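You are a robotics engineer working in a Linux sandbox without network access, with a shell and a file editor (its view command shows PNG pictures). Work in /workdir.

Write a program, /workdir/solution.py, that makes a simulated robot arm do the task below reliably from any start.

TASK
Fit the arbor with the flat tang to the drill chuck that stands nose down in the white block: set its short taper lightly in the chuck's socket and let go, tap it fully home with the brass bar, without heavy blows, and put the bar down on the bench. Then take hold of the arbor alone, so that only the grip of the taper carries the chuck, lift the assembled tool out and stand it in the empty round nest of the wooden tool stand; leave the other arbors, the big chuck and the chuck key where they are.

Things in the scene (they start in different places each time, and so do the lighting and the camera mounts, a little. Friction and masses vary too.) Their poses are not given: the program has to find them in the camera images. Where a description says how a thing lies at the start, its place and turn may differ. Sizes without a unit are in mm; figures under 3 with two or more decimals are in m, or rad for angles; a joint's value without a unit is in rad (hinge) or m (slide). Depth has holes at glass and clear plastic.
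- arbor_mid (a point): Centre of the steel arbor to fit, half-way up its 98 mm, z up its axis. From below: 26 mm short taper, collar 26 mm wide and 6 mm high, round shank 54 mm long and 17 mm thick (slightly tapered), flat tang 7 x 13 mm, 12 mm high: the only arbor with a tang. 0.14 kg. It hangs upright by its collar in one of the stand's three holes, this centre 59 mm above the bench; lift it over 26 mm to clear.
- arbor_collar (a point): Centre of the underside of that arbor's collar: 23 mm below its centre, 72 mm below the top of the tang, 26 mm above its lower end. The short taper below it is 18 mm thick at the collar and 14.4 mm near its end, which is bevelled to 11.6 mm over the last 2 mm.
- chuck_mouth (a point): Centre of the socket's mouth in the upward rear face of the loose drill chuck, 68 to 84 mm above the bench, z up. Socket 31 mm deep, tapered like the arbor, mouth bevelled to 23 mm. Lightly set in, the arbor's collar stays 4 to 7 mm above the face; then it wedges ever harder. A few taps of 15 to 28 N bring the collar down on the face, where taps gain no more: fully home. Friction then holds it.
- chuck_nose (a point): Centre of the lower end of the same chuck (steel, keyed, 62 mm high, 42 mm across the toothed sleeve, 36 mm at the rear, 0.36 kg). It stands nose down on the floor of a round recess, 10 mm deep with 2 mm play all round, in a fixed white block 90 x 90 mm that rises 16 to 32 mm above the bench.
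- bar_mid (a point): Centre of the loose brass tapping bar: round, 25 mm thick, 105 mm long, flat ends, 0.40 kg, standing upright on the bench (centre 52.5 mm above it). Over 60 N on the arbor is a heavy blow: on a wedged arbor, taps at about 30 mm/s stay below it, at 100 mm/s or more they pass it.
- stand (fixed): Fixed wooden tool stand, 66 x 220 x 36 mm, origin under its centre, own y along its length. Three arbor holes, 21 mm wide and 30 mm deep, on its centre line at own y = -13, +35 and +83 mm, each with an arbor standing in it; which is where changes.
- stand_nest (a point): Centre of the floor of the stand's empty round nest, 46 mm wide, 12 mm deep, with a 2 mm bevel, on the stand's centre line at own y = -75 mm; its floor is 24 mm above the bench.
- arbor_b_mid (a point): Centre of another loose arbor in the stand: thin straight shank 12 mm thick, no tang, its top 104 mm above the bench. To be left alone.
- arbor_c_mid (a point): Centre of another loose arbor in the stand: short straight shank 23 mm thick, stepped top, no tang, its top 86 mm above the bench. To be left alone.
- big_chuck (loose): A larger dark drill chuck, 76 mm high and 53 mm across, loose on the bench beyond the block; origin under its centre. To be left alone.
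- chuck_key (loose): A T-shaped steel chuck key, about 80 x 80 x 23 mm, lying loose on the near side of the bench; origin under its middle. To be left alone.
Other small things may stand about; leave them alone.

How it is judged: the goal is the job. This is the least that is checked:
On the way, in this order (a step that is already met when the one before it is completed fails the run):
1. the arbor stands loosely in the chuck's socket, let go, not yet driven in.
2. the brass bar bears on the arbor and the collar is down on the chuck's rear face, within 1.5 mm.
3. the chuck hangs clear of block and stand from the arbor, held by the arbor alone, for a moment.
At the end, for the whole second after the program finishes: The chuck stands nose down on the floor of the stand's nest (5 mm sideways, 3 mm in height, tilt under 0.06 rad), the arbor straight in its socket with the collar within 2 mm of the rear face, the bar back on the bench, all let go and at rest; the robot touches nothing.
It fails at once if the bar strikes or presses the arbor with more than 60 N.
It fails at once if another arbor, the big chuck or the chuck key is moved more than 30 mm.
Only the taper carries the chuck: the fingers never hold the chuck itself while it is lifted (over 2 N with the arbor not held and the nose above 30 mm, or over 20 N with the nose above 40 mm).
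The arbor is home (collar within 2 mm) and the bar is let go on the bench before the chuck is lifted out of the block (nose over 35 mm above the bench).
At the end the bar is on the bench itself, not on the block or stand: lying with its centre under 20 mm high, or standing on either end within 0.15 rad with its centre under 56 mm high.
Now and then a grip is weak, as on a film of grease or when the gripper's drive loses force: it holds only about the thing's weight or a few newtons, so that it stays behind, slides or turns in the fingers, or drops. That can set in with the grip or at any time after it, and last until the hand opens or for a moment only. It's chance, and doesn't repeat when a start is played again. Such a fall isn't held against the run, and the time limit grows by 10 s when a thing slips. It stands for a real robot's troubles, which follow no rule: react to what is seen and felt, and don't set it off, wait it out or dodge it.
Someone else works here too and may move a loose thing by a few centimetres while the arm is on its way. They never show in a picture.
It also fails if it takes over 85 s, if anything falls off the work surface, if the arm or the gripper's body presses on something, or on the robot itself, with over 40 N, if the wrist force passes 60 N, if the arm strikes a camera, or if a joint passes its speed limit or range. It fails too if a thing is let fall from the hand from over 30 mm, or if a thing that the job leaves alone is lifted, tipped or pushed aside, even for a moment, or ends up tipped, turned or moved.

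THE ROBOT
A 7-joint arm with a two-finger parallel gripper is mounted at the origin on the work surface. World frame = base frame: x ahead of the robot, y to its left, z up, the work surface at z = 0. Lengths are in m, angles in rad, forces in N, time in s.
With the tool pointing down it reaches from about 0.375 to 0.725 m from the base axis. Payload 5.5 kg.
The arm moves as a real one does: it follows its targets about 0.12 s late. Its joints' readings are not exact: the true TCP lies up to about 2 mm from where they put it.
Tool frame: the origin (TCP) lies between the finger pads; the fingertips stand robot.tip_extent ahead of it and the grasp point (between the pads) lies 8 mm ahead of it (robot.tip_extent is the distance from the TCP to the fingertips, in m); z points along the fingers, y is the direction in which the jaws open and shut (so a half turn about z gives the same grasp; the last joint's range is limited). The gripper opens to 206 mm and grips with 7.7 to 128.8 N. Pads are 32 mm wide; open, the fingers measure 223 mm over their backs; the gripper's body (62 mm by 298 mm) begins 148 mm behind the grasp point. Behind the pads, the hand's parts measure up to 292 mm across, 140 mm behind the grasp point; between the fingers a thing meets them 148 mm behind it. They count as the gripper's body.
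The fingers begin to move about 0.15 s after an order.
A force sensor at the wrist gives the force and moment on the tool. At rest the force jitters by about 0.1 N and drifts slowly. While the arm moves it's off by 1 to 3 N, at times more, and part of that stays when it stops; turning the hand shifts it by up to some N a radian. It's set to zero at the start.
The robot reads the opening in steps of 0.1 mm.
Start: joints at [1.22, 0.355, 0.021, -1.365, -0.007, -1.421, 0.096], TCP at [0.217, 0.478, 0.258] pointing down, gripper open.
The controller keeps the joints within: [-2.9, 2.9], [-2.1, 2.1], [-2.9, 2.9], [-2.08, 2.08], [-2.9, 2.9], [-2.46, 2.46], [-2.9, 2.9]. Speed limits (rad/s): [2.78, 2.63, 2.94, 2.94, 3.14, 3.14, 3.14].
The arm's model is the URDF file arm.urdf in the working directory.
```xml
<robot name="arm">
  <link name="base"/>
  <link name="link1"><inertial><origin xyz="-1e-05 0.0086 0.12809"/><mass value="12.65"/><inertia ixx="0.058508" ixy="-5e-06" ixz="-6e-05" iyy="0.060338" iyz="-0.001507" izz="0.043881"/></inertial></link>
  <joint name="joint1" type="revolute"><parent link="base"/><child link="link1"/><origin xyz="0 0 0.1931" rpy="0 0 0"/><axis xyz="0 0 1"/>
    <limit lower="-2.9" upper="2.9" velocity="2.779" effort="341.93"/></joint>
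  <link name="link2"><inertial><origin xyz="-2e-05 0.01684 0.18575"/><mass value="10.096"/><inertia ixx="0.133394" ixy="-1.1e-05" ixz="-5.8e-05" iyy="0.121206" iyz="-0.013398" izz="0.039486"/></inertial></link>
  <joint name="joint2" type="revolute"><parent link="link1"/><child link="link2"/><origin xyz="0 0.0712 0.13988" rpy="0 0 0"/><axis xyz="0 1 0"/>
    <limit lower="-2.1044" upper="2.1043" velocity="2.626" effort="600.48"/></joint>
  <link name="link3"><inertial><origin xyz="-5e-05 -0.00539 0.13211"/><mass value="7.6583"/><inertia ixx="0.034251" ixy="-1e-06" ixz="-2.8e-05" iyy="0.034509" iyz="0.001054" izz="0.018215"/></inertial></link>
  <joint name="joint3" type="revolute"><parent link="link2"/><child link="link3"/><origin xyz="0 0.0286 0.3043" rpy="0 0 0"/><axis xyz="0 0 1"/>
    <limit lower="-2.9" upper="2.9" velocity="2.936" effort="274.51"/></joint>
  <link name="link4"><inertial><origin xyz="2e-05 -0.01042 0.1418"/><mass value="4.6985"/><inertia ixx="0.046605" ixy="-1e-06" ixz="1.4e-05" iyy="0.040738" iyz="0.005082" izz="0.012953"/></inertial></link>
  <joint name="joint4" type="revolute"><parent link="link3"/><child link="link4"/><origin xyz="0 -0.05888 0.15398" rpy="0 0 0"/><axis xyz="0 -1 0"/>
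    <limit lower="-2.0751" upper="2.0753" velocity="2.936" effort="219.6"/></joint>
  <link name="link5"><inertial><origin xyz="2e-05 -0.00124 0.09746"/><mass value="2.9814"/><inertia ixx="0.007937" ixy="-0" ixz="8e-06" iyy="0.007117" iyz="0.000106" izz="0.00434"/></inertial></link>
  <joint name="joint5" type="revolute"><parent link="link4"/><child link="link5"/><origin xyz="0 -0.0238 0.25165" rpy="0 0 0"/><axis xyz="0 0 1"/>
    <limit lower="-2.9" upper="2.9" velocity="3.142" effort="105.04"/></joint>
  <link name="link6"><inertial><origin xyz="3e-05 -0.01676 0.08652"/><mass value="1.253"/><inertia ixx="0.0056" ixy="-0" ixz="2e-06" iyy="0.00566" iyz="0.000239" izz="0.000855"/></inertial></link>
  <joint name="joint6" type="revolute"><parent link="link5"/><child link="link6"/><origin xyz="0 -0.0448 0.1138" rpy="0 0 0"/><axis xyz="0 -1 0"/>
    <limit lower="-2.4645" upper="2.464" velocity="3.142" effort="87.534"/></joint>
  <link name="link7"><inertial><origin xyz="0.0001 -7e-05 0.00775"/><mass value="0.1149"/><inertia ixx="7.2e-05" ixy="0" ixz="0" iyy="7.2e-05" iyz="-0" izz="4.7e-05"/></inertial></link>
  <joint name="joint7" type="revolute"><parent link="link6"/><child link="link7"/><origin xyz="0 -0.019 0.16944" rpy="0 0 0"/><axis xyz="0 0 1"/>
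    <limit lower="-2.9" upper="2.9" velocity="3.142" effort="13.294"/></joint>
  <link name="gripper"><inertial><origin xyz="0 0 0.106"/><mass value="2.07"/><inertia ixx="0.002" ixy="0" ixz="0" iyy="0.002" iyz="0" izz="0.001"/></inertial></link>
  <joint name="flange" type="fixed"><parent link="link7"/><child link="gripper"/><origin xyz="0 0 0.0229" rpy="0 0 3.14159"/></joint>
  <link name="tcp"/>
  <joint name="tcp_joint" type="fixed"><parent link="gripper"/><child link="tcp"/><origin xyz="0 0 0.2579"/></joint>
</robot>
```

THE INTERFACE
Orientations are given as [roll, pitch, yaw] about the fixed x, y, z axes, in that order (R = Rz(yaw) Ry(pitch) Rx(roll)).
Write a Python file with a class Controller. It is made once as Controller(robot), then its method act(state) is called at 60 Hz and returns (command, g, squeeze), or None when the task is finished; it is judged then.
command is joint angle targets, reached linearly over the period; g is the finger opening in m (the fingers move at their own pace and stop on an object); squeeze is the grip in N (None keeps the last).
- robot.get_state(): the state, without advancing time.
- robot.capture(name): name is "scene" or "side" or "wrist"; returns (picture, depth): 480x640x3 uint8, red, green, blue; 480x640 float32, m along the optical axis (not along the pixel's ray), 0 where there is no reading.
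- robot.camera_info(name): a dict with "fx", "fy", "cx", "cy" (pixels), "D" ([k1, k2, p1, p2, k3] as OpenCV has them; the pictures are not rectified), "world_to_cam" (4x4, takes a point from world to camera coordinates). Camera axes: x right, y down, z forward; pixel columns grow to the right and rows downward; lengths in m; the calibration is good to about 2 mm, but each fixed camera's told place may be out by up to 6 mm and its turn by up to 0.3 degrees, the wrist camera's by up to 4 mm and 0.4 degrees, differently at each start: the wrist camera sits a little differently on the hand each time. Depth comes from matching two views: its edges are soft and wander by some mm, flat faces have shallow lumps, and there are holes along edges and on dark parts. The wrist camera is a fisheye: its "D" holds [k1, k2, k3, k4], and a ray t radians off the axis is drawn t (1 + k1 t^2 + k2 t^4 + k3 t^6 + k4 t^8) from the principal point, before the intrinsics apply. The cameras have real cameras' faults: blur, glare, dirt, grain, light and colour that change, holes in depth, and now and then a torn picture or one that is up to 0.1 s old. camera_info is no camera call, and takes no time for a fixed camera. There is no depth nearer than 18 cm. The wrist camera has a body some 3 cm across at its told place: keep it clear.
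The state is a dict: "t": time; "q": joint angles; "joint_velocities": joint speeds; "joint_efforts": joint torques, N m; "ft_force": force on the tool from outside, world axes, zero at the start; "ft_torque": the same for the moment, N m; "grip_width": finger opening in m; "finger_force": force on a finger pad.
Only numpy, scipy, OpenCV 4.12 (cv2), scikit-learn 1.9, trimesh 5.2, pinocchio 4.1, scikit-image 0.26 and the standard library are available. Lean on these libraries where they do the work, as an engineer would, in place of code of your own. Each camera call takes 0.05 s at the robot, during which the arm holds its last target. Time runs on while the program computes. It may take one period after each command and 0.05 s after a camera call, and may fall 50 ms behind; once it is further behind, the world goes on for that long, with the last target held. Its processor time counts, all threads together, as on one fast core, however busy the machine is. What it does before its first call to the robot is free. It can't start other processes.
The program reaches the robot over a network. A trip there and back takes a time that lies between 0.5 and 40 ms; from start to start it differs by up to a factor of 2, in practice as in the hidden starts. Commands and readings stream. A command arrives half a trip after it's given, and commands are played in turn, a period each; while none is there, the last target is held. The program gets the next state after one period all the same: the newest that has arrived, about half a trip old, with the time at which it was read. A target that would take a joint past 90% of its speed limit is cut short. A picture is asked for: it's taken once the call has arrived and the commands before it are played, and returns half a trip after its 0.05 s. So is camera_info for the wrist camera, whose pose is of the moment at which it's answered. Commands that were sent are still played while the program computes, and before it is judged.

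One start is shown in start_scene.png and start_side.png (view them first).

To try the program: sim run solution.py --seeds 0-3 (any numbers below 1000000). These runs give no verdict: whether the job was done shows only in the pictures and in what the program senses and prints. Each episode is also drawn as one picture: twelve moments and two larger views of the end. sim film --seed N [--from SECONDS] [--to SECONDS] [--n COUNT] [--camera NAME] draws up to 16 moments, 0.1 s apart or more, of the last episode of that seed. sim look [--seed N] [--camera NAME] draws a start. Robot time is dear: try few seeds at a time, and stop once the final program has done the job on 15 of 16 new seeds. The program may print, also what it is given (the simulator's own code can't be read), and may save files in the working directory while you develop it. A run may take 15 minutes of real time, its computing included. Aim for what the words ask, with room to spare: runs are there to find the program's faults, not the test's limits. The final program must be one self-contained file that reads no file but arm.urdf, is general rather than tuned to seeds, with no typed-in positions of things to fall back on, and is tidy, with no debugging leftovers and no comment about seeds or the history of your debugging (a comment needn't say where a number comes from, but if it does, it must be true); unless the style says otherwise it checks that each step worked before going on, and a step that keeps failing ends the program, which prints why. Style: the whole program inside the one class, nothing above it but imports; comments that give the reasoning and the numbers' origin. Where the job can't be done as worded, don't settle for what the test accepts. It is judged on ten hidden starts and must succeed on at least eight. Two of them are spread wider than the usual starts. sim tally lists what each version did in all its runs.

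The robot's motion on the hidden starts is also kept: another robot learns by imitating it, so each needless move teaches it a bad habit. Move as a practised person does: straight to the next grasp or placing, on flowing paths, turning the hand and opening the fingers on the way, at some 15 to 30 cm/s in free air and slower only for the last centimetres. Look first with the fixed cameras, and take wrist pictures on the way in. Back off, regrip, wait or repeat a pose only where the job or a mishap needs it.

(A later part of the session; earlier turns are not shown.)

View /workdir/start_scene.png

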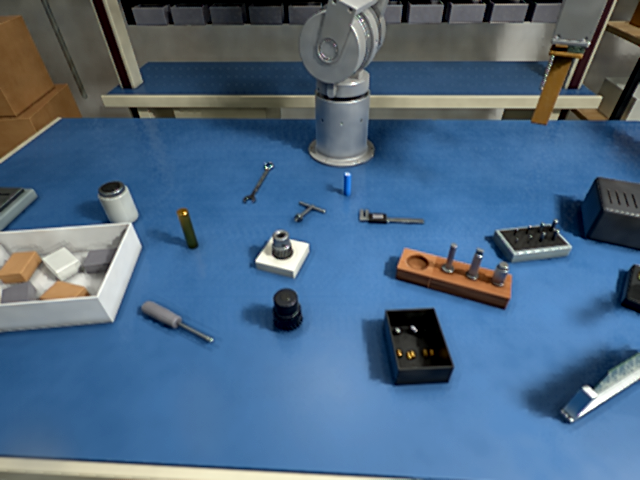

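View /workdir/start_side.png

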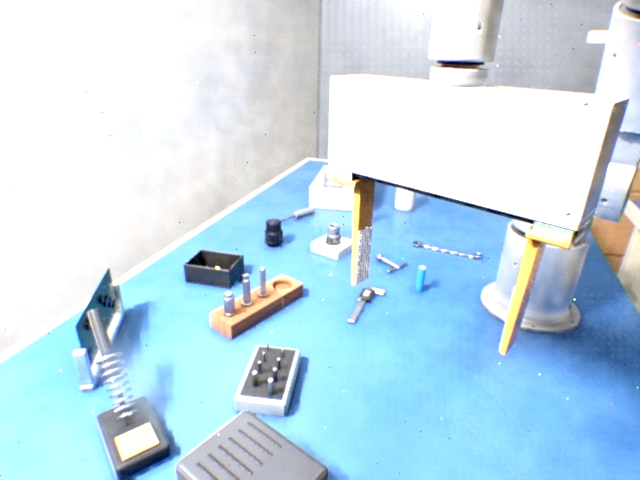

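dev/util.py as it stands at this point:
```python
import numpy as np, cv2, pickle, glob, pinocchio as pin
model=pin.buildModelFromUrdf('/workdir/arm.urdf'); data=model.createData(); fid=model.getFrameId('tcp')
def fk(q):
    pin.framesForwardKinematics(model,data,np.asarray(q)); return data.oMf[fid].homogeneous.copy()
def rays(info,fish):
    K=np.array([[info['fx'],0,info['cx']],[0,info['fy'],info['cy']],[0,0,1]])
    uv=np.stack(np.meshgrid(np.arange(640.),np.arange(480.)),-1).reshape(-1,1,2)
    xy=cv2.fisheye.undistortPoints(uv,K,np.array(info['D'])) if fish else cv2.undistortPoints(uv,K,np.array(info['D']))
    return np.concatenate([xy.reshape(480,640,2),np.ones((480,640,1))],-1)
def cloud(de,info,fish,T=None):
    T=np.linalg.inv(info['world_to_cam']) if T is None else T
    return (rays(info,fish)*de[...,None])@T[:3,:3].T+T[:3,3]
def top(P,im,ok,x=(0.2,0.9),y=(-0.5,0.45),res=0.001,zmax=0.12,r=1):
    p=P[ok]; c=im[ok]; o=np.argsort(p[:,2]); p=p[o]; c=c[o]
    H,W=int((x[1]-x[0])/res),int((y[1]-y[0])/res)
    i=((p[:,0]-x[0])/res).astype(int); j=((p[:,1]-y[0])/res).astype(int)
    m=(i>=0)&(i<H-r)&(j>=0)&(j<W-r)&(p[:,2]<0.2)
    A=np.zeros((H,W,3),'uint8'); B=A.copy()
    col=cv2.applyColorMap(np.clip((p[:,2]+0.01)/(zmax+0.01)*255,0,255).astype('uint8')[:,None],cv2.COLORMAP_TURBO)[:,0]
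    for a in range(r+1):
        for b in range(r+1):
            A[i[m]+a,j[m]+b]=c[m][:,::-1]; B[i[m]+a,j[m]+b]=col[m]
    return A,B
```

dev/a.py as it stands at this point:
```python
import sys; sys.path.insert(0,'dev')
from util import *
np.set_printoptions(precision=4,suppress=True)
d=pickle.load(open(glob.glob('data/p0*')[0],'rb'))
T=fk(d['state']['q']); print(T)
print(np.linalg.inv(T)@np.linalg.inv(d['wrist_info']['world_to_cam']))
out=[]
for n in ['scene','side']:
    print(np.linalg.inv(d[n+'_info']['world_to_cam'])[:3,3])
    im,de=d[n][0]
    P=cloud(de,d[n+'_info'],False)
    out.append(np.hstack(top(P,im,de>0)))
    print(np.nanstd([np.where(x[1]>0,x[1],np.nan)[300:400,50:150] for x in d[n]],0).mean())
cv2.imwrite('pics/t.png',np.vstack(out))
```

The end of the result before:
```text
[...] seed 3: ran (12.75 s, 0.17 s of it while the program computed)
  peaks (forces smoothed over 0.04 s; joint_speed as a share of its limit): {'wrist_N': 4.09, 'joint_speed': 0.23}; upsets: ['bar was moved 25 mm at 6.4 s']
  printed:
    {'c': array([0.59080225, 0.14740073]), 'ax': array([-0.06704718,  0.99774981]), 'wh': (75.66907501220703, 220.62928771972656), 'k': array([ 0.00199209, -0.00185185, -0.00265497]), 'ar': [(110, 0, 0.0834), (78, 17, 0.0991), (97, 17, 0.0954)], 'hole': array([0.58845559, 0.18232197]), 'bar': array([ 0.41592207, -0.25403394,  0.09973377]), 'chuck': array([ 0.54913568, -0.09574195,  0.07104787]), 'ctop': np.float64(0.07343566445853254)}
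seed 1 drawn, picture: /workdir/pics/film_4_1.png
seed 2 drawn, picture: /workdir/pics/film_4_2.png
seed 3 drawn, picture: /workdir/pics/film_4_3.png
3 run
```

```bash
cd /workdir; cat > dev/a.py <<'E'
import sys; sys.path.insert(0,'dev')
from util import *
rows=[]
for f in sorted(glob.glob('data/p1*')):
    d=pickle.load(open(f,'rb')); row=[]
    print(np.linalg.inv(fk(d['st0']['q']))@np.linalg.inv(d['info']['wrist']['world_to_cam']))
    for p in d['pics']:
        if p['n']=='wrist' and p['tag'] in('arb200','arb140','chk130','bar180','shut'):
            row.append(cv2.resize(p['im'][170:320,220:420,::-1],None,fx=2.5,fy=2.5,interpolation=cv2.INTER_CUBIC))
        print(p['tag'],p['a']['t'],p['b']['t'],end='; ')
    rows.append(np.hstack(row[:4]))
cv2.imwrite('pics/t.png',np.vstack(rows))
E
python3 dev/a.py
```

View /workdir/pics/t.png

View /workdir/pics/film_4_3.png

```text
[[ 7.46902860e-04 -9.81781628e-01 -1.90011253e-01  7.08177519e-02]
 [ 9.99999234e-01  9.20797543e-04 -8.26897467e-04  3.14035453e-03]
 [ 9.86794637e-04 -1.90010490e-01  9.81781564e-01 -2.39523898e-01]
 [ 0.00000000e+00  0.00000000e+00  0.00000000e+00  1.00000000e+00]]
start 0.0167 0.0917; start 0.0917 0.1667; start 0.1667 0.2417; arb_moving 3.225 3.3; arb200 3.7 3.775; arb140 4.525 4.6; chk200 7.0333 7.1167; chk 7.1167 7.1917; chk130 8.0083 8.0917; bar180 10.1417 10.225; bar 10.225 10.3; shut 11.3 11.3833; [[ 7.32082510e-04 -9.81780051e-01 -1.90019462e-01  7.08184811e-02]
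 [ 9.99999234e-01  9.08355117e-04 -8.40561184e-04  3.15463841e-03]
 [ 9.97851353e-04 -1.90018701e-01  9.81779964e-01 -2.39522757e-01]
 [ 0.00000000e+00  0.00000000e+00  0.00000000e+00  1.00000000e+00]]
start 0.0167 0.1; start 0.1 0.175; start 0.175 0.2583; arb_moving 3.225 3.3083; arb200 3.7083 3.7917; arb140 4.5417 4.625; chk200 7.1417 7.2167; chk 7.2167 7.3; chk130 8.1167 8.2; bar180 10.75 10.8333; bar 10.8333 10.9167; shut 11.9167 12.0;
```

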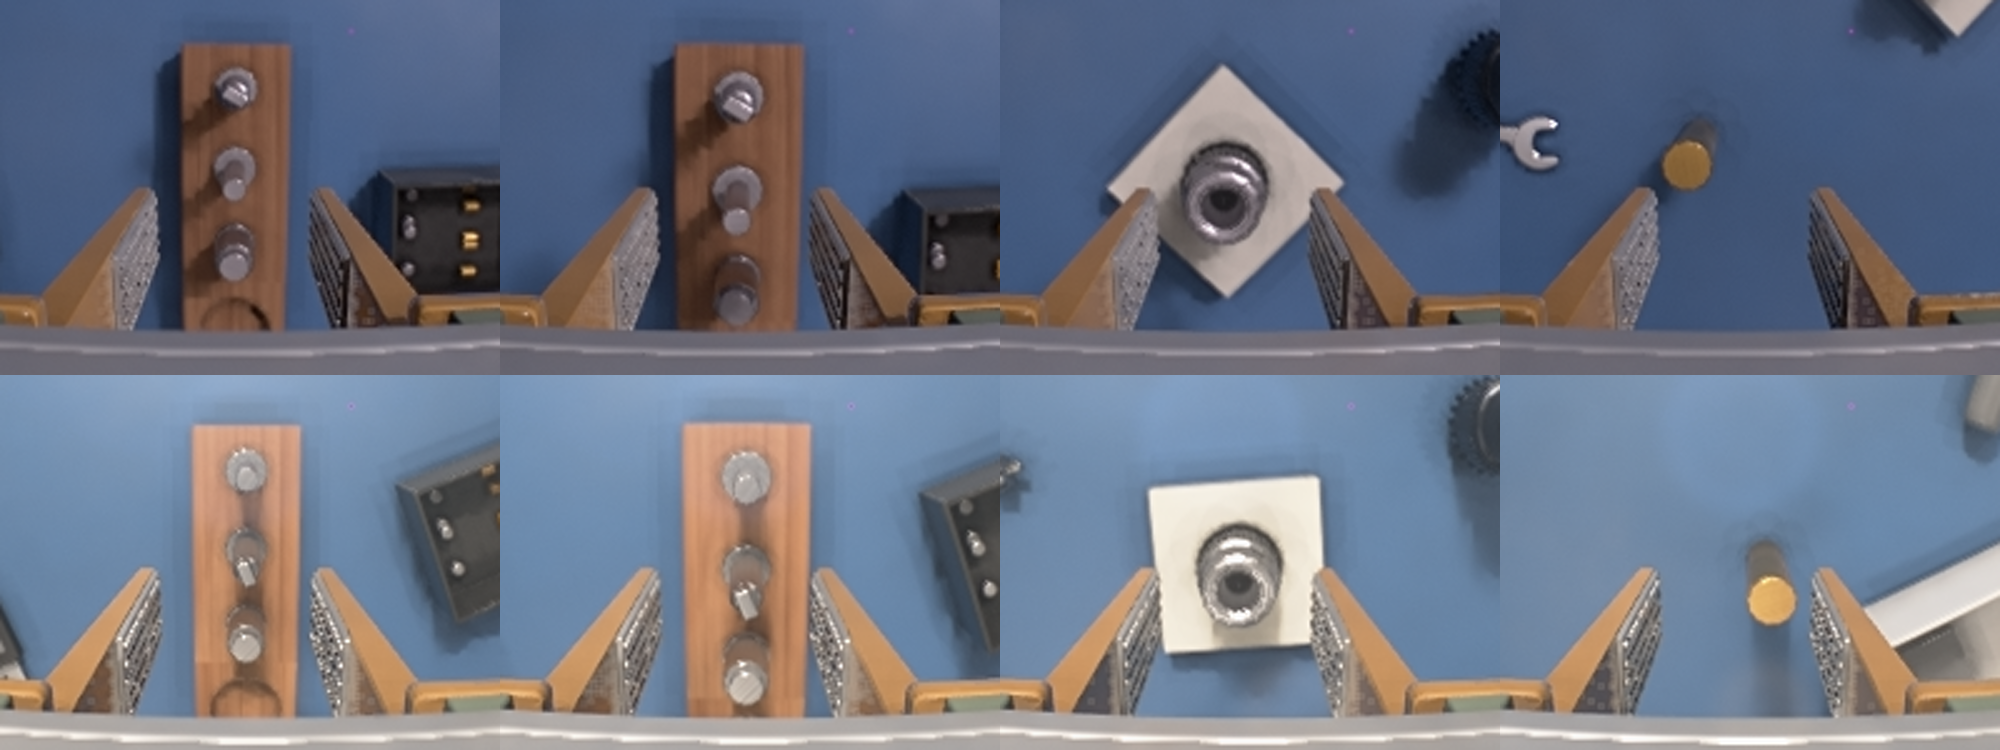

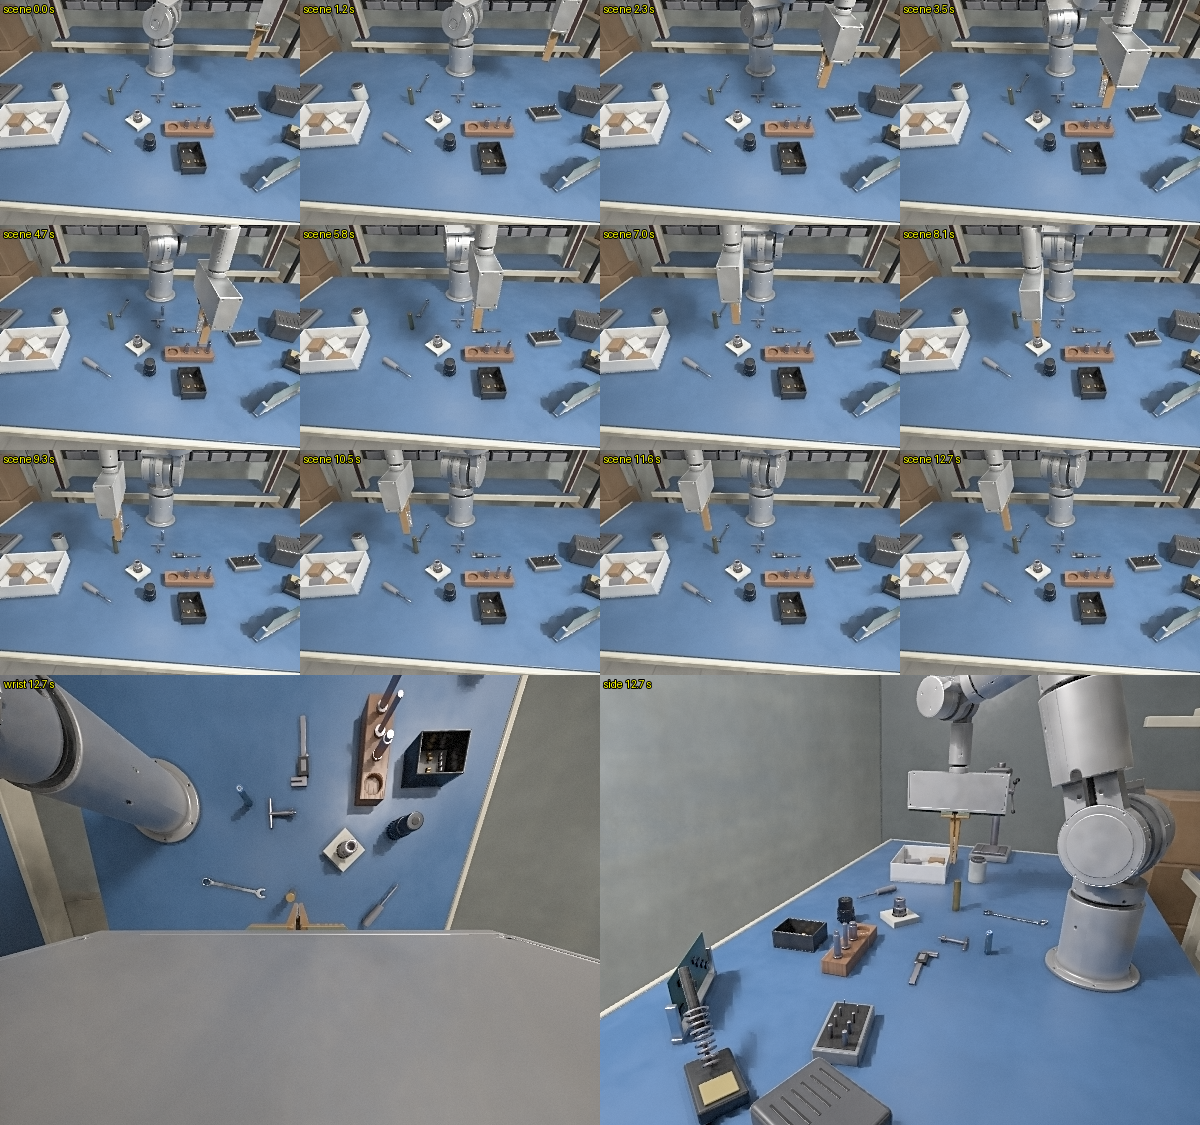

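```bash
cd /workdir; ls data; cat > dev/a.py <<'E'
import sys; sys.path.insert(0,'dev')
from util import *
rows=[]
for f in sorted(glob.glob('data/p1*')):
    d=pickle.load(open(f,'rb')); row=[]
    X=np.linalg.inv(fk(d['st0']['q']))@np.linalg.inv(d['info']['wrist']['world_to_cam'])
    for p in d['pics']:
        if p['n']=='wrist':
            T=fk(p['b']['q']); P=cloud(p['de'],d['info']['wrist'],True,T@X)
            m=(p['de']>0)&(abs(P[...,2])<0.008)&(np.linalg.norm(P[...,:2]-T[:2,3],axis=-1)<0.25)
            A=np.c_[P[m][:,:2]-T[:2,3],np.ones(m.sum())]
            for _ in range(2):
                k=np.linalg.lstsq(A,P[m][:,2],rcond=None)[0]
            print(p['tag'],np.round(k*1000,2),np.std(P[m][:,2]-A@k).round(4))
            if p['tag'] in('arb200','arb140','chk130','bar180'):
                c=cv2.applyColorMap(np.clip((P[...,2]+0.01)/0.13*255,0,255).astype('uint8'),cv2.COLORMAP_TURBO); c[p['de']==0]=0
                row.append(cv2.resize(c[170:320,220:420],None,fx=2.5,fy=2.5,interpolation=cv2.INTER_NEAREST))
    rows.append(np.hstack(row[:4]))
    row=[]
    p=d['pics'][0]; P=cloud(p['de'],d['info']['scene'],False)
    c=cv2.applyColorMap(np.clip((P[...,2]+0.01)/0.13*255,0,255).astype('uint8'),cv2.COLORMAP_TURBO); c[p['de']==0]=0
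    rows.append(np.hstack([cv2.resize(x[225:300,330:530],None,fx=5,fy=5,interpolation=cv2.INTER_NEAREST) for x in (p['im'][...,::-1],c)]))
cv2.imwrite('pics/t.png',np.vstack(rows))
import matplotlib
E
python3 dev/a.py
```

View /workdir/pics/t.png

```text
p0_0_946_59619.pkl
p1_2231043.pkl
p1_2231049.pkl
start [-0.48 -1.37  5.39] 0.001
arb_moving [-3.17 -7.65  5.09] 0.001
arb200 [-2.57 -7.38  5.49] 0.0009
arb140 [-2.56 -6.04  5.31] 0.0009
chk200 [-4.92 -5.56  5.29] 0.0009
chk130 [-4.77 -3.81  4.94] 0.0008
bar180 [-6.83 -5.37  5.16] 0.0009
shut [-6.22 -4.46  5.13] 0.0009
start [ 6.1  -2.03  1.35] 0.0011
arb_moving [ 3.21 -7.22  1.82] 0.0014
arb200 [ 3.09 -7.15  2.01] 0.0013
arb140 [ 3.4  -7.44  2.11] 0.0013
chk200 [ 0.15 -3.96  1.52] 0.0011
chk130 [ 0.71 -3.02  1.5 ] 0.0011
bar180 [-0.09 -4.44  1.77] 0.0012
shut [ 0.07 -5.05  1.83] 0.0012
Traceback (most recent call last):
  File "/workdir/dev/a.py", line 24, in <module>
    import matplotlib
ModuleNotFoundError: No module named 'matplotlib'
```

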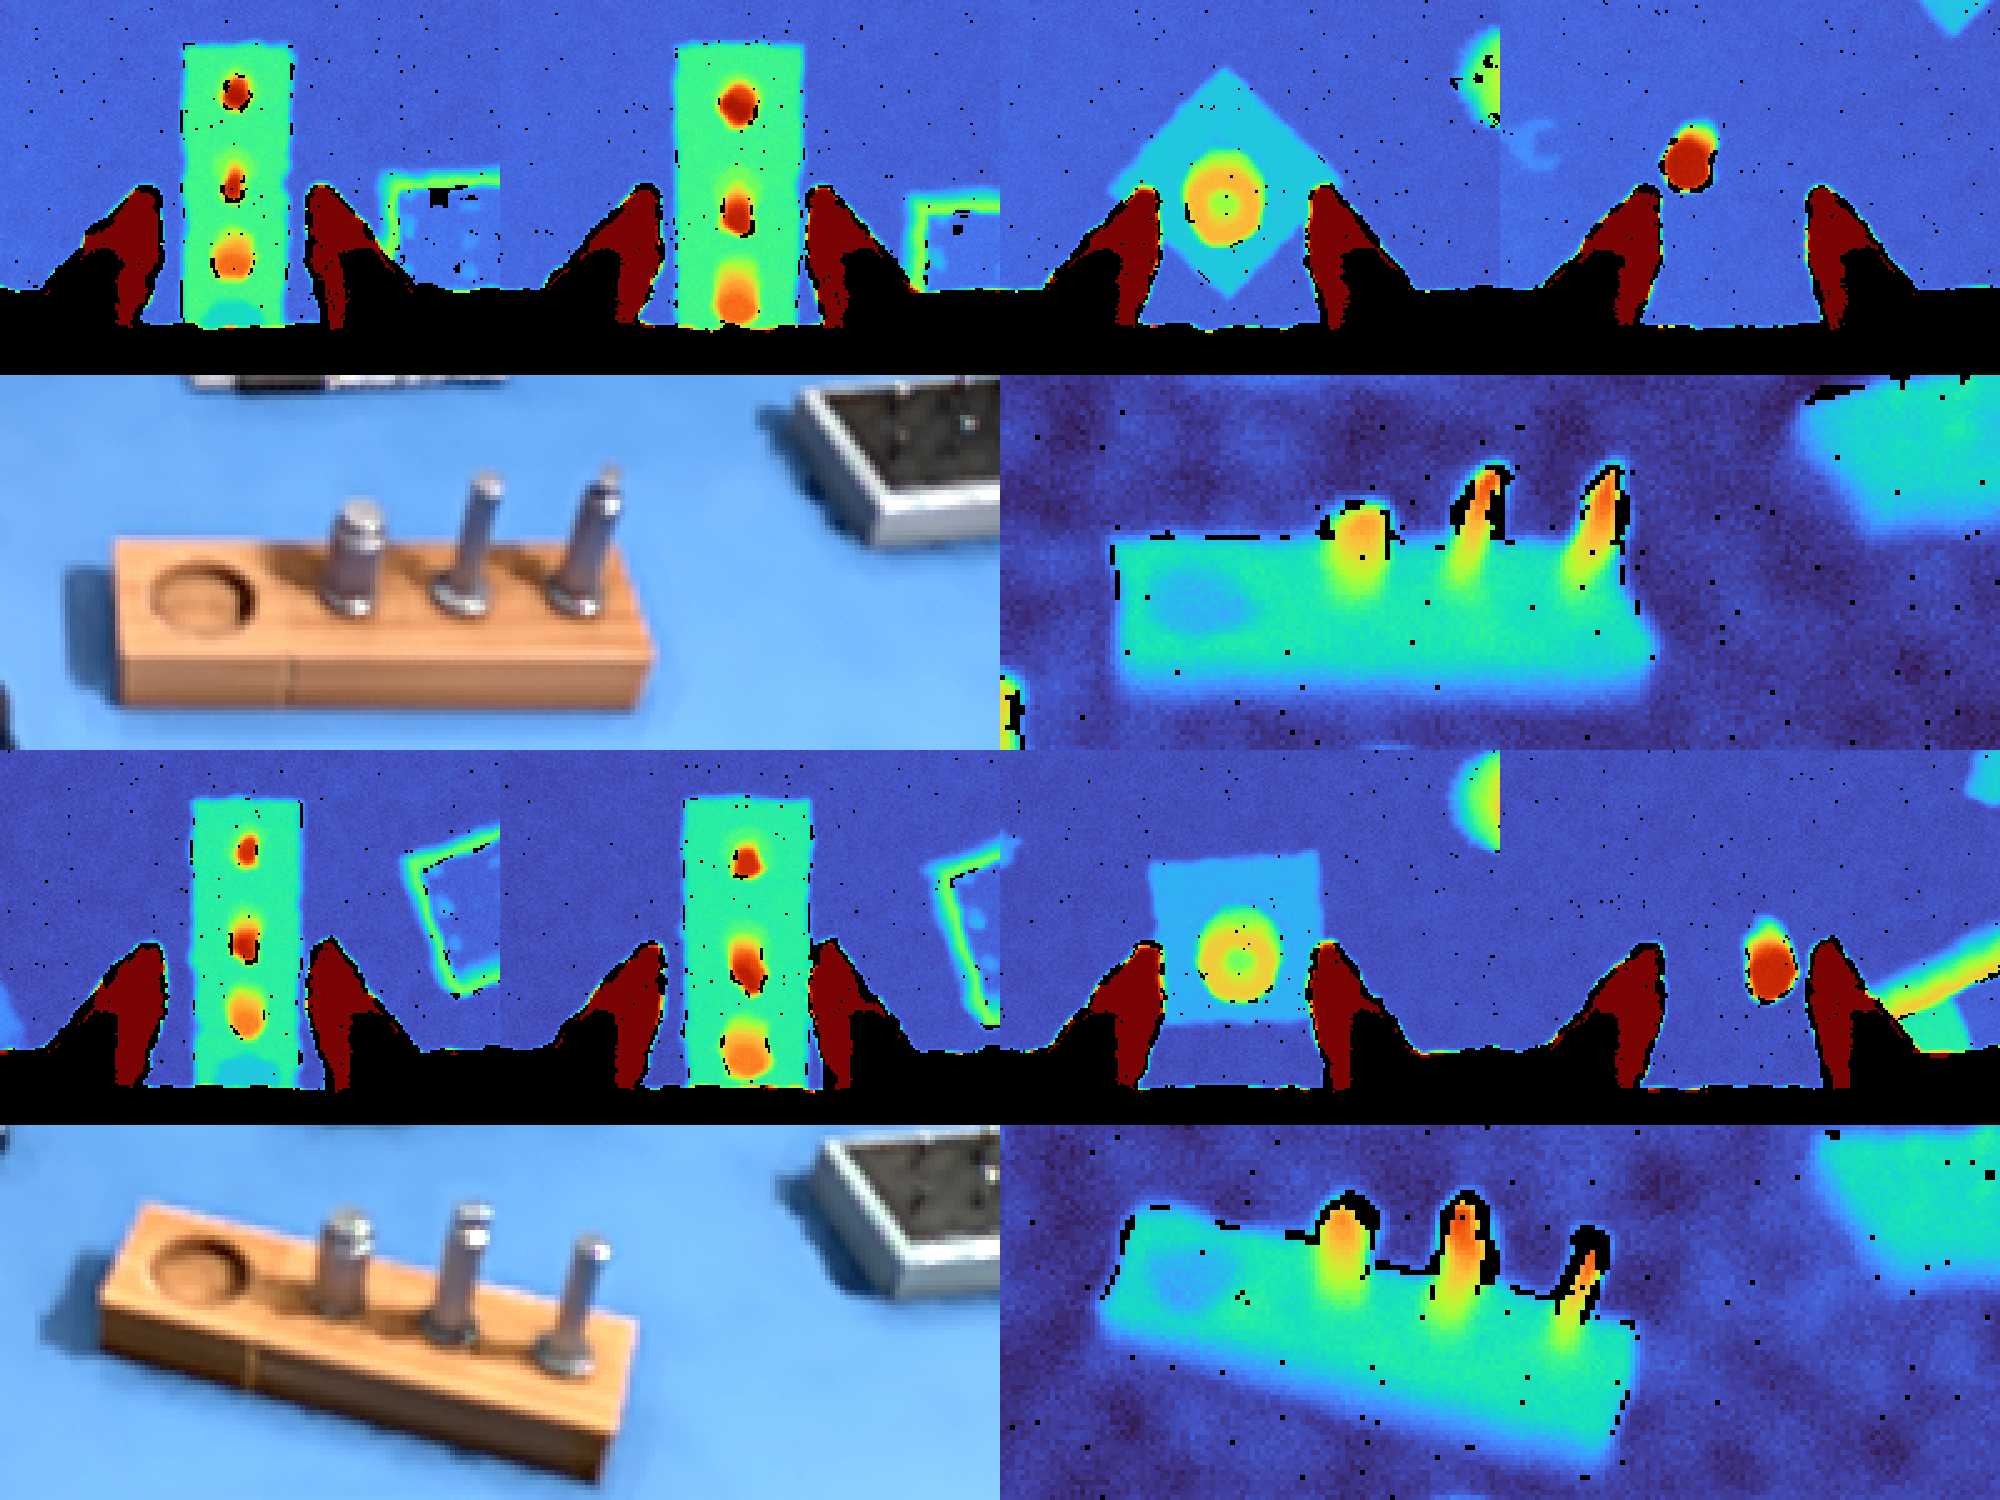

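```bash
cd /workdir; cat > dev/a.py <<'E'
import sys; sys.path.insert(0,'dev')
from util import *
np.set_printoptions(precision=4,suppress=True,linewidth=200)
rows=[]
def proj(P,info,Tc):
    c=(P-Tc[:3,3])@Tc[:3,:3]; r=np.hypot(c[:,0],c[:,1]); t=np.arctan2(r,c[:,2]); D=info['D']
    s=t*(1+D[0]*t**2+D[1]*t**4+D[2]*t**6+D[3]*t**8)/r
    return np.c_[c[:,0]*s*info['fx']+info['cx'],c[:,1]*s*info['fy']+info['cy']]
for f in sorted(glob.glob('data/p1*')):
    d=pickle.load(open(f,'rb')); row=[]
    X=np.linalg.inv(fk(d['st0']['q']))@np.linalg.inv(d['info']['wrist']['world_to_cam'])
    p=d['pics'][2]; w=p['b']['grip_width']; print(w)
    im=cv2.resize(p['im'][...,::-1],None,fx=8,fy=8,interpolation=cv2.INTER_CUBIC)
    for sg in (-1,1):
        pts=np.array([[x,sg*(w/2+dy),z] for x in(-.016,.016) for dy in(0,0.0085) for z in (0.019,-0.02,-0.06)])
        for u in proj(pts,d['info']['wrist'],X): cv2.circle(im,tuple(((u+.5)*8).astype(int)),3,(0,0,255),-1)
    rows.append(np.hstack([im[235*8:310*8,115*8:235*8],im[235*8:310*8,400*8:520*8]]))
    P=cloud(p['de'],d['info']['wrist'],True,X); m=(p['de']>0)&(P[...,2]<0.03)&(P[...,2]>-0.08)&(abs(P[...,0])<0.04)&(abs(P[...,1])<0.13)
    Q=P[m]
    for sg in(-1,1):
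        for z0 in (0.01,-0.01,-0.03):
            q=Q[(Q[:,1]*sg>0)&(abs(Q[:,2]-z0)<0.006)]
            print(sg,z0,len(q),np.percentile(q[:,0],[5,50,80,95]),np.percentile(q[:,1]*sg-w/2,[5,20,50,95]))
cv2.imwrite('pics/t.png',np.vstack(rows))
st=d['st']
for s in st[::12]: print(round(s['t'],2),s['cmd'],(s['p']-s['cmd'])*1000,s['ft_force'],s['ft_torque'],round(s['grip_width'],4),round(s['finger_force'],2))
E
python3 dev/a.py
```

View /workdir/pics/t.png

```text
0.20561000000000001
-1 0.01 58 [-0.0157  0.0006  0.0111  0.0137] [-0.0004  0.0002  0.0015  0.0137]
-1 -0.01 163 [-0.0114  0.0039  0.0123  0.0153] [-0.0009 -0.0005  0.      0.0045]
-1 -0.03 186 [-0.0111  0.0038  0.013   0.0154] [-0.0013 -0.001  -0.0005  0.0039]
1 0.01 69 [-0.0121  0.0035  0.0107  0.0134] [-0.0002  0.0008  0.0016  0.0184]
1 -0.01 161 [-0.0121  0.0017  0.0114  0.014 ] [-0.0006  0.0002  0.001   0.009 ]
1 -0.03 192 [-0.0105  0.0035  0.0132  0.0152] [-0.0008 -0.0002  0.0005  0.007 ]
0.20561000000000001
-1 0.01 75 [-0.0164 -0.0015  0.0086  0.0118] [-0.0012 -0.0005  0.      0.01  ]
-1 -0.01 181 [-0.0147  0.0005  0.0101  0.0125] [-0.0015 -0.0011 -0.0004  0.0063]
-1 -0.03 213 [-0.0146  0.0013  0.0102  0.0121] [-0.0015 -0.001  -0.0003  0.0074]
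1 0.01 85 [-0.0155  0.004   0.0097  0.0109] [0.0004 0.0018 0.003  0.0106]
1 -0.01 147 [-0.015  -0.0005  0.0089  0.012 ] [0.0002 0.0008 0.0015 0.0118]
1 -0.03 192 [-0.0154  0.0011  0.0096  0.0117] [-0.0001  0.0006  0.0015  0.0085]
0.02 [0.2167 0.4778 0.2571] [-0.0372  0.03    0.0078] [ 0.0432  0.023  -0.0473] [ 0.0113 -0.006   0.0025] 0.2056 0.0
0.59 [0.2226 0.4728 0.2562] [-5.8452  5.4233  1.2463] [0.0526 0.1546 0.0241] [0.0113 0.0071 0.0076] 0.2046 0.0
0.79 [0.2377 0.4601 0.2538] [-13.7987  13.1563   2.7218] [-0.7521  0.2227  0.8556] [ 0.0616  0.0504 -0.015 ] 0.1611 0.0
0.99 [0.2603 0.4411 0.2502] [-18.5232  15.3458   2.8877] [0.007  0.7262 0.9959] [ 0.0197  0.0323 -0.0044] 0.1101 0.0
1.19 [0.2891 0.4169 0.2456] [-22.778   19.0964   3.8528] [-1.649  -0.8508  0.7187] [0.0502 0.0376 0.0108] 0.0641 0.0
1.39 [0.3223 0.3889 0.2403] [-26.4292  21.9401   4.4356] [ 0.2651 -0.9763 -1.5739] [ 0.0092  0.0332 -0.005 ] 0.06 0.0
1.59 [0.3586 0.3583 0.2346] [-28.7325  23.8987   5.9996] [ 0.1945  2.4257 -0.3179] [-0.0097  0.0373 -0.0176] 0.06 0.0
1.79 [0.3965 0.3265 0.2286] [-29.7637  24.75     8.6833] [-0.1794  0.0723 -0.3331] [ 0.0118  0.0147 -0.0172] 0.06 0.0
1.99 [0.4343 0.2946 0.2225] [-32.157   22.17     6.3396] [-2.0396  0.9086 -1.3671] [-0.0045  0.0235 -0.012 ] 0.06 0.0
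2.19 [0.4706 0.2641 0.2168] [-29.9111  19.8376   6.7162] [-0.0441  1.6572  0.0224] [-0.0054 -0.0161  0.0075] 0.06 0.0
2.39 [0.5039 0.2361 0.2115] [-26.5947  16.6323   6.5514] [-1.4173  0.0971  0.0884] [-0.0585 -0.0081 -0.0055] 0.06 0.0
2.59 [0.5326 0.2119 0.2069] [-21.5711  16.3874   5.802 ] [0.7077 0.4704 0.3893] [-0.0323 -0.0607 -0.0038] 0.06 0.0
2.79 [0.5552 0.1928 0.2033] [-16.6833  12.0983   5.0633] [ 0.3084 -0.3733 -2.5321] [-0.0393 -0.0218 -0.015 ] 0.06 0.0
2.99 [0.5703 0.1801 0.201 ] [-10.7859   8.0759   3.2516] [ 0.9586 -0.9221  0.1783] [-0.0335 -0.04   -0.0046] 0.06 0.0
3.19 [0.5762 0.1751 0.2   ] [-3.8256  3.352   0.6436] [ 0.2849 -0.756  -0.064 ] [-0.0486 -0.0433  0.0004] 0.06 0.0
3.48 [0.5763 0.1751 0.2   ] [-0.2932  0.132  -0.0907] [ 0.0535 -0.1073  0.0201] [ 0.0134  0.0163 -0.0018] 0.06 0.0
3.67 [0.5763 0.1751 0.2   ] [-0.3842  0.118  -0.0898] [ 0.1744 -0.2886  0.2001] [-0.0213  0.008  -0.004 ] 0.06 0.0
3.96 [0.5763 0.1751 0.1679] [ 0.0561  0.2803 31.4218] [-1.3396 -0.6999  2.8542] [-0.0946  0.2367 -0.0032] 0.06 0.0
4.16 [0.5763 0.1751 0.14  ] [ 3.7885  0.0013 22.8932] [-2.0958  0.8897 -0.0439] [ 0.011  -0.0601  0.0042] 0.06 0.0
4.36 [0.5763 0.1751 0.14  ] [-2.4124 -2.6981 -1.7417] [-0.6065 -0.2457  0.3949] [ 0.0036  0.0196 -0.0003] 0.06 0.0
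4.64 [0.5763 0.1751 0.1415] [-0.2448 -0.5197 -3.0007] [ 0.1987 -0.0417  0.4689] [-0.0131 -0.014   0.0028] 0.06 0.0
4.84 [0.5763 0.1751 0.1844] [ -0.7769  -0.5173 -38.8273] [ 0.6875  1.6765 -3.8851] [ 0.0048 -0.0111 -0.018 ] 0.06 0.0
5.04 [0.5761 0.1732 0.2   ] [ 1.5128  5.6803 -8.9656] [-2.3956  0.1448  2.4723] [ 0.0459  0.0582 -0.0049] 0.06 0.0
5.24 [0.5745 0.1547 0.2   ] [ 4.5139 20.6371  2.0163] [1.0042 1.4518 0.1689] [ 0.1035 -0.0621  0.0033] 0.06 0.0
5.44 [0.5714 0.1207 0.2   ] [-0.9138 29.2978 -2.1303] [-1.5032  1.4718 -0.1836] [ 0.1151  0.098  -0.0069] 0.06 0.0
5.64 [0.5675 0.0765 0.2   ] [ 2.1607 33.6872  0.0776] [ 0.122   1.3648 -0.4223] [ 0.0169 -0.0209  0.0075] 0.06 0.0
5.84 [0.5631 0.0271 0.2   ] [ 2.0244 37.5477  0.0497] [-0.4081  0.3378  1.2314] [ 0.0204  0.     -0.0201] 0.06 0.0
6.04 [ 0.5587 -0.0223  0.2   ] [ 1.6801 37.0341  0.1069] [-1.3623  1.3601  1.2421] [0.0069 0.0114 0.0093] 0.06 0.0
6.24 [ 0.5547 -0.0666  0.2   ] [ 1.0411 32.3894  0.1674] [-0.878  -1.149  -0.0041] [-0.0231  0.0055  0.0096] 0.06 0.0
6.44 [ 0.5517 -0.1005  0.2   ] [-0.5269 23.4087  0.1859] [1.007  0.2623 0.2788] [-0.0595 -0.0033  0.009 ] 0.06 0.0
6.64 [ 0.5501 -0.119   0.2   ] [-2.852   9.3755  1.1636] [-1.629  -1.7247 -1.1452] [-0.0847  0.0708  0.0091] 0.06 0.0
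6.84 [ 0.5499 -0.1209  0.2   ] [ 0.296  -1.2001  1.7384] [ 0.7608 -1.0544  0.519 ] [-0.1287  0.0039 -0.0081] 0.06 0.0
7.04 [ 0.5499 -0.1209  0.2   ] [1.7923 2.0524 0.3439] [0.0697 0.4062 0.1613] [0.028  0.0111 0.0015] 0.06 0.0
7.4 [ 0.5499 -0.1209  0.1866] [ 1.3739  0.2523 13.3795] [0.2209 0.0162 0.2776] [-0.0316 -0.0316  0.006 ] 0.06 0.0
7.6 [ 0.5499 -0.1209  0.1402] [ 2.3338 -0.4146 41.0153] [ 1.6885 -0.902   3.467 ] [-0.0141 -0.0807 -0.0056] 0.06 0.0
7.8 [ 0.5499 -0.1209  0.13  ] [-4.9627 -0.0542  4.9553] [-1.2935 -0.1985 -2.633 ] [-0.0132  0.0465 -0.0125] 0.06 0.0
8.0 [ 0.5499 -0.1209  0.13  ] [-3.3544 -0.3984 -1.6614] [ 0.1268 -0.1835  0.4998] [-0.0006 -0.0399 -0.0075] 0.06 0.0
8.28 [ 0.5499 -0.1209  0.1402] [ -0.8317   0.4892 -11.455 ] [-0.1748 -0.0271 -0.1739] [ 0.0003 -0.0221 -0.0233] 0.06 0.0
8.48 [ 0.5499 -0.1209  0.1866] [ -1.8039   1.6104 -40.8367] [ 0.6202 -0.9525 -2.7532] [-0.0112  0.1289 -0.031 ] 0.06 0.0
8.68 [ 0.5493 -0.1228  0.1999] [ 5.3789  2.364  -6.3014] [0.5209 0.3576 3.0792] [ 0.0041  0.0309 -0.0044] 0.06 0.0
8.88 [ 0.5433 -0.1405  0.1986] [ 9.5119 16.3653  3.4112] [0.2127 0.9787 0.3372] [ 0.0898 -0.0113 -0.004 ] 0.06 0.0
9.08 [ 0.5324 -0.173   0.1962] [ 9.1848 29.3952  1.8725] [ 0.7383  0.372  -0.7164] [ 0.1364 -0.0243 -0.0061] 0.06 0.0
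9.28 [ 0.5182 -0.2151  0.1931] [ 9.0986 33.01    3.6707] [ 0.5309 -0.5684 -0.3122] [ 0.0202 -0.0242  0.0137] 0.06 0.0
9.48 [ 0.5024 -0.2619  0.1897] [ 8.7106 36.8845  4.1425] [ 0.3755  0.395  -0.8173] [ 0.0133 -0.0469 -0.0045] 0.06 0.0
9.68 [ 0.4868 -0.3082  0.1863] [ 6.4633 37.0009  2.6334] [ 1.4124 -1.4432 -0.9953] [ 0.0001 -0.0005  0.0129] 0.06 0.0
9.88 [ 0.4731 -0.3491  0.1833] [ 6.3856 30.1689  2.7392] [-0.1058 -0.3067 -0.7445] [-0.0259  0.0104  0.0144] 0.06 0.0
10.08 [ 0.4629 -0.3795  0.1811] [ 2.4349 19.9692  2.2133] [-0.7388 -1.2603  0.205 ] [-0.0737  0.0593  0.0063] 0.06 0.0
10.28 [ 0.4579 -0.3943  0.18  ] [0.6483 9.1983 0.9616] [ 0.0682 -1.2076 -0.3269] [-0.0667  0.0454 -0.0128] 0.06 0.0
10.48 [ 0.4577 -0.3949  0.18  ] [-0.4195 -0.1727 -0.1205] [-0.3647 -0.878  -0.3321] [-0.0819  0.0405  0.0108] 0.06 0.0
10.68 [ 0.4577 -0.3949  0.18  ] [-0.1569  0.2542 -0.2448] [ 0.1077  0.0299 -0.174 ] [-0.0096  0.0159 -0.0148] 0.06 0.0
11.05 [ 0.4577 -0.3949  0.18  ] [ 0.094   0.423  -0.2841] [ 0.1118 -0.2324 -0.0614] [0.0015 0.0192 0.0028] 0.06 0.0
11.25 [ 0.4577 -0.3949  0.18  ] [ 0.2962  0.5457 -0.3102] [-0.0417 -0.1774 -0.2008] [ 0.0027  0.0017 -0.0153] 0.0322 0.0
11.45 [ 0.4577 -0.3949  0.18  ] [ 0.4346  0.6088 -0.3377] [ 0.0644 -0.2249  0.0916] [0.0076 0.0033 0.0036] 0.001 0.0
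11.65 [ 0.4577 -0.3949  0.18  ] [ 0.0426  0.0917 -0.3567] [-0.0201 -0.2885 -0.0488] [-0.0127  0.0346 -0.0257] 0.0004 0.0
11.85 [ 0.4577 -0.3949  0.18  ] [-0.0083 -0.0327 -0.3788] [ 0.1946 -0.2718  0.0645] [ 0.0016 -0.0023 -0.0012] 0.0004 0.0
```

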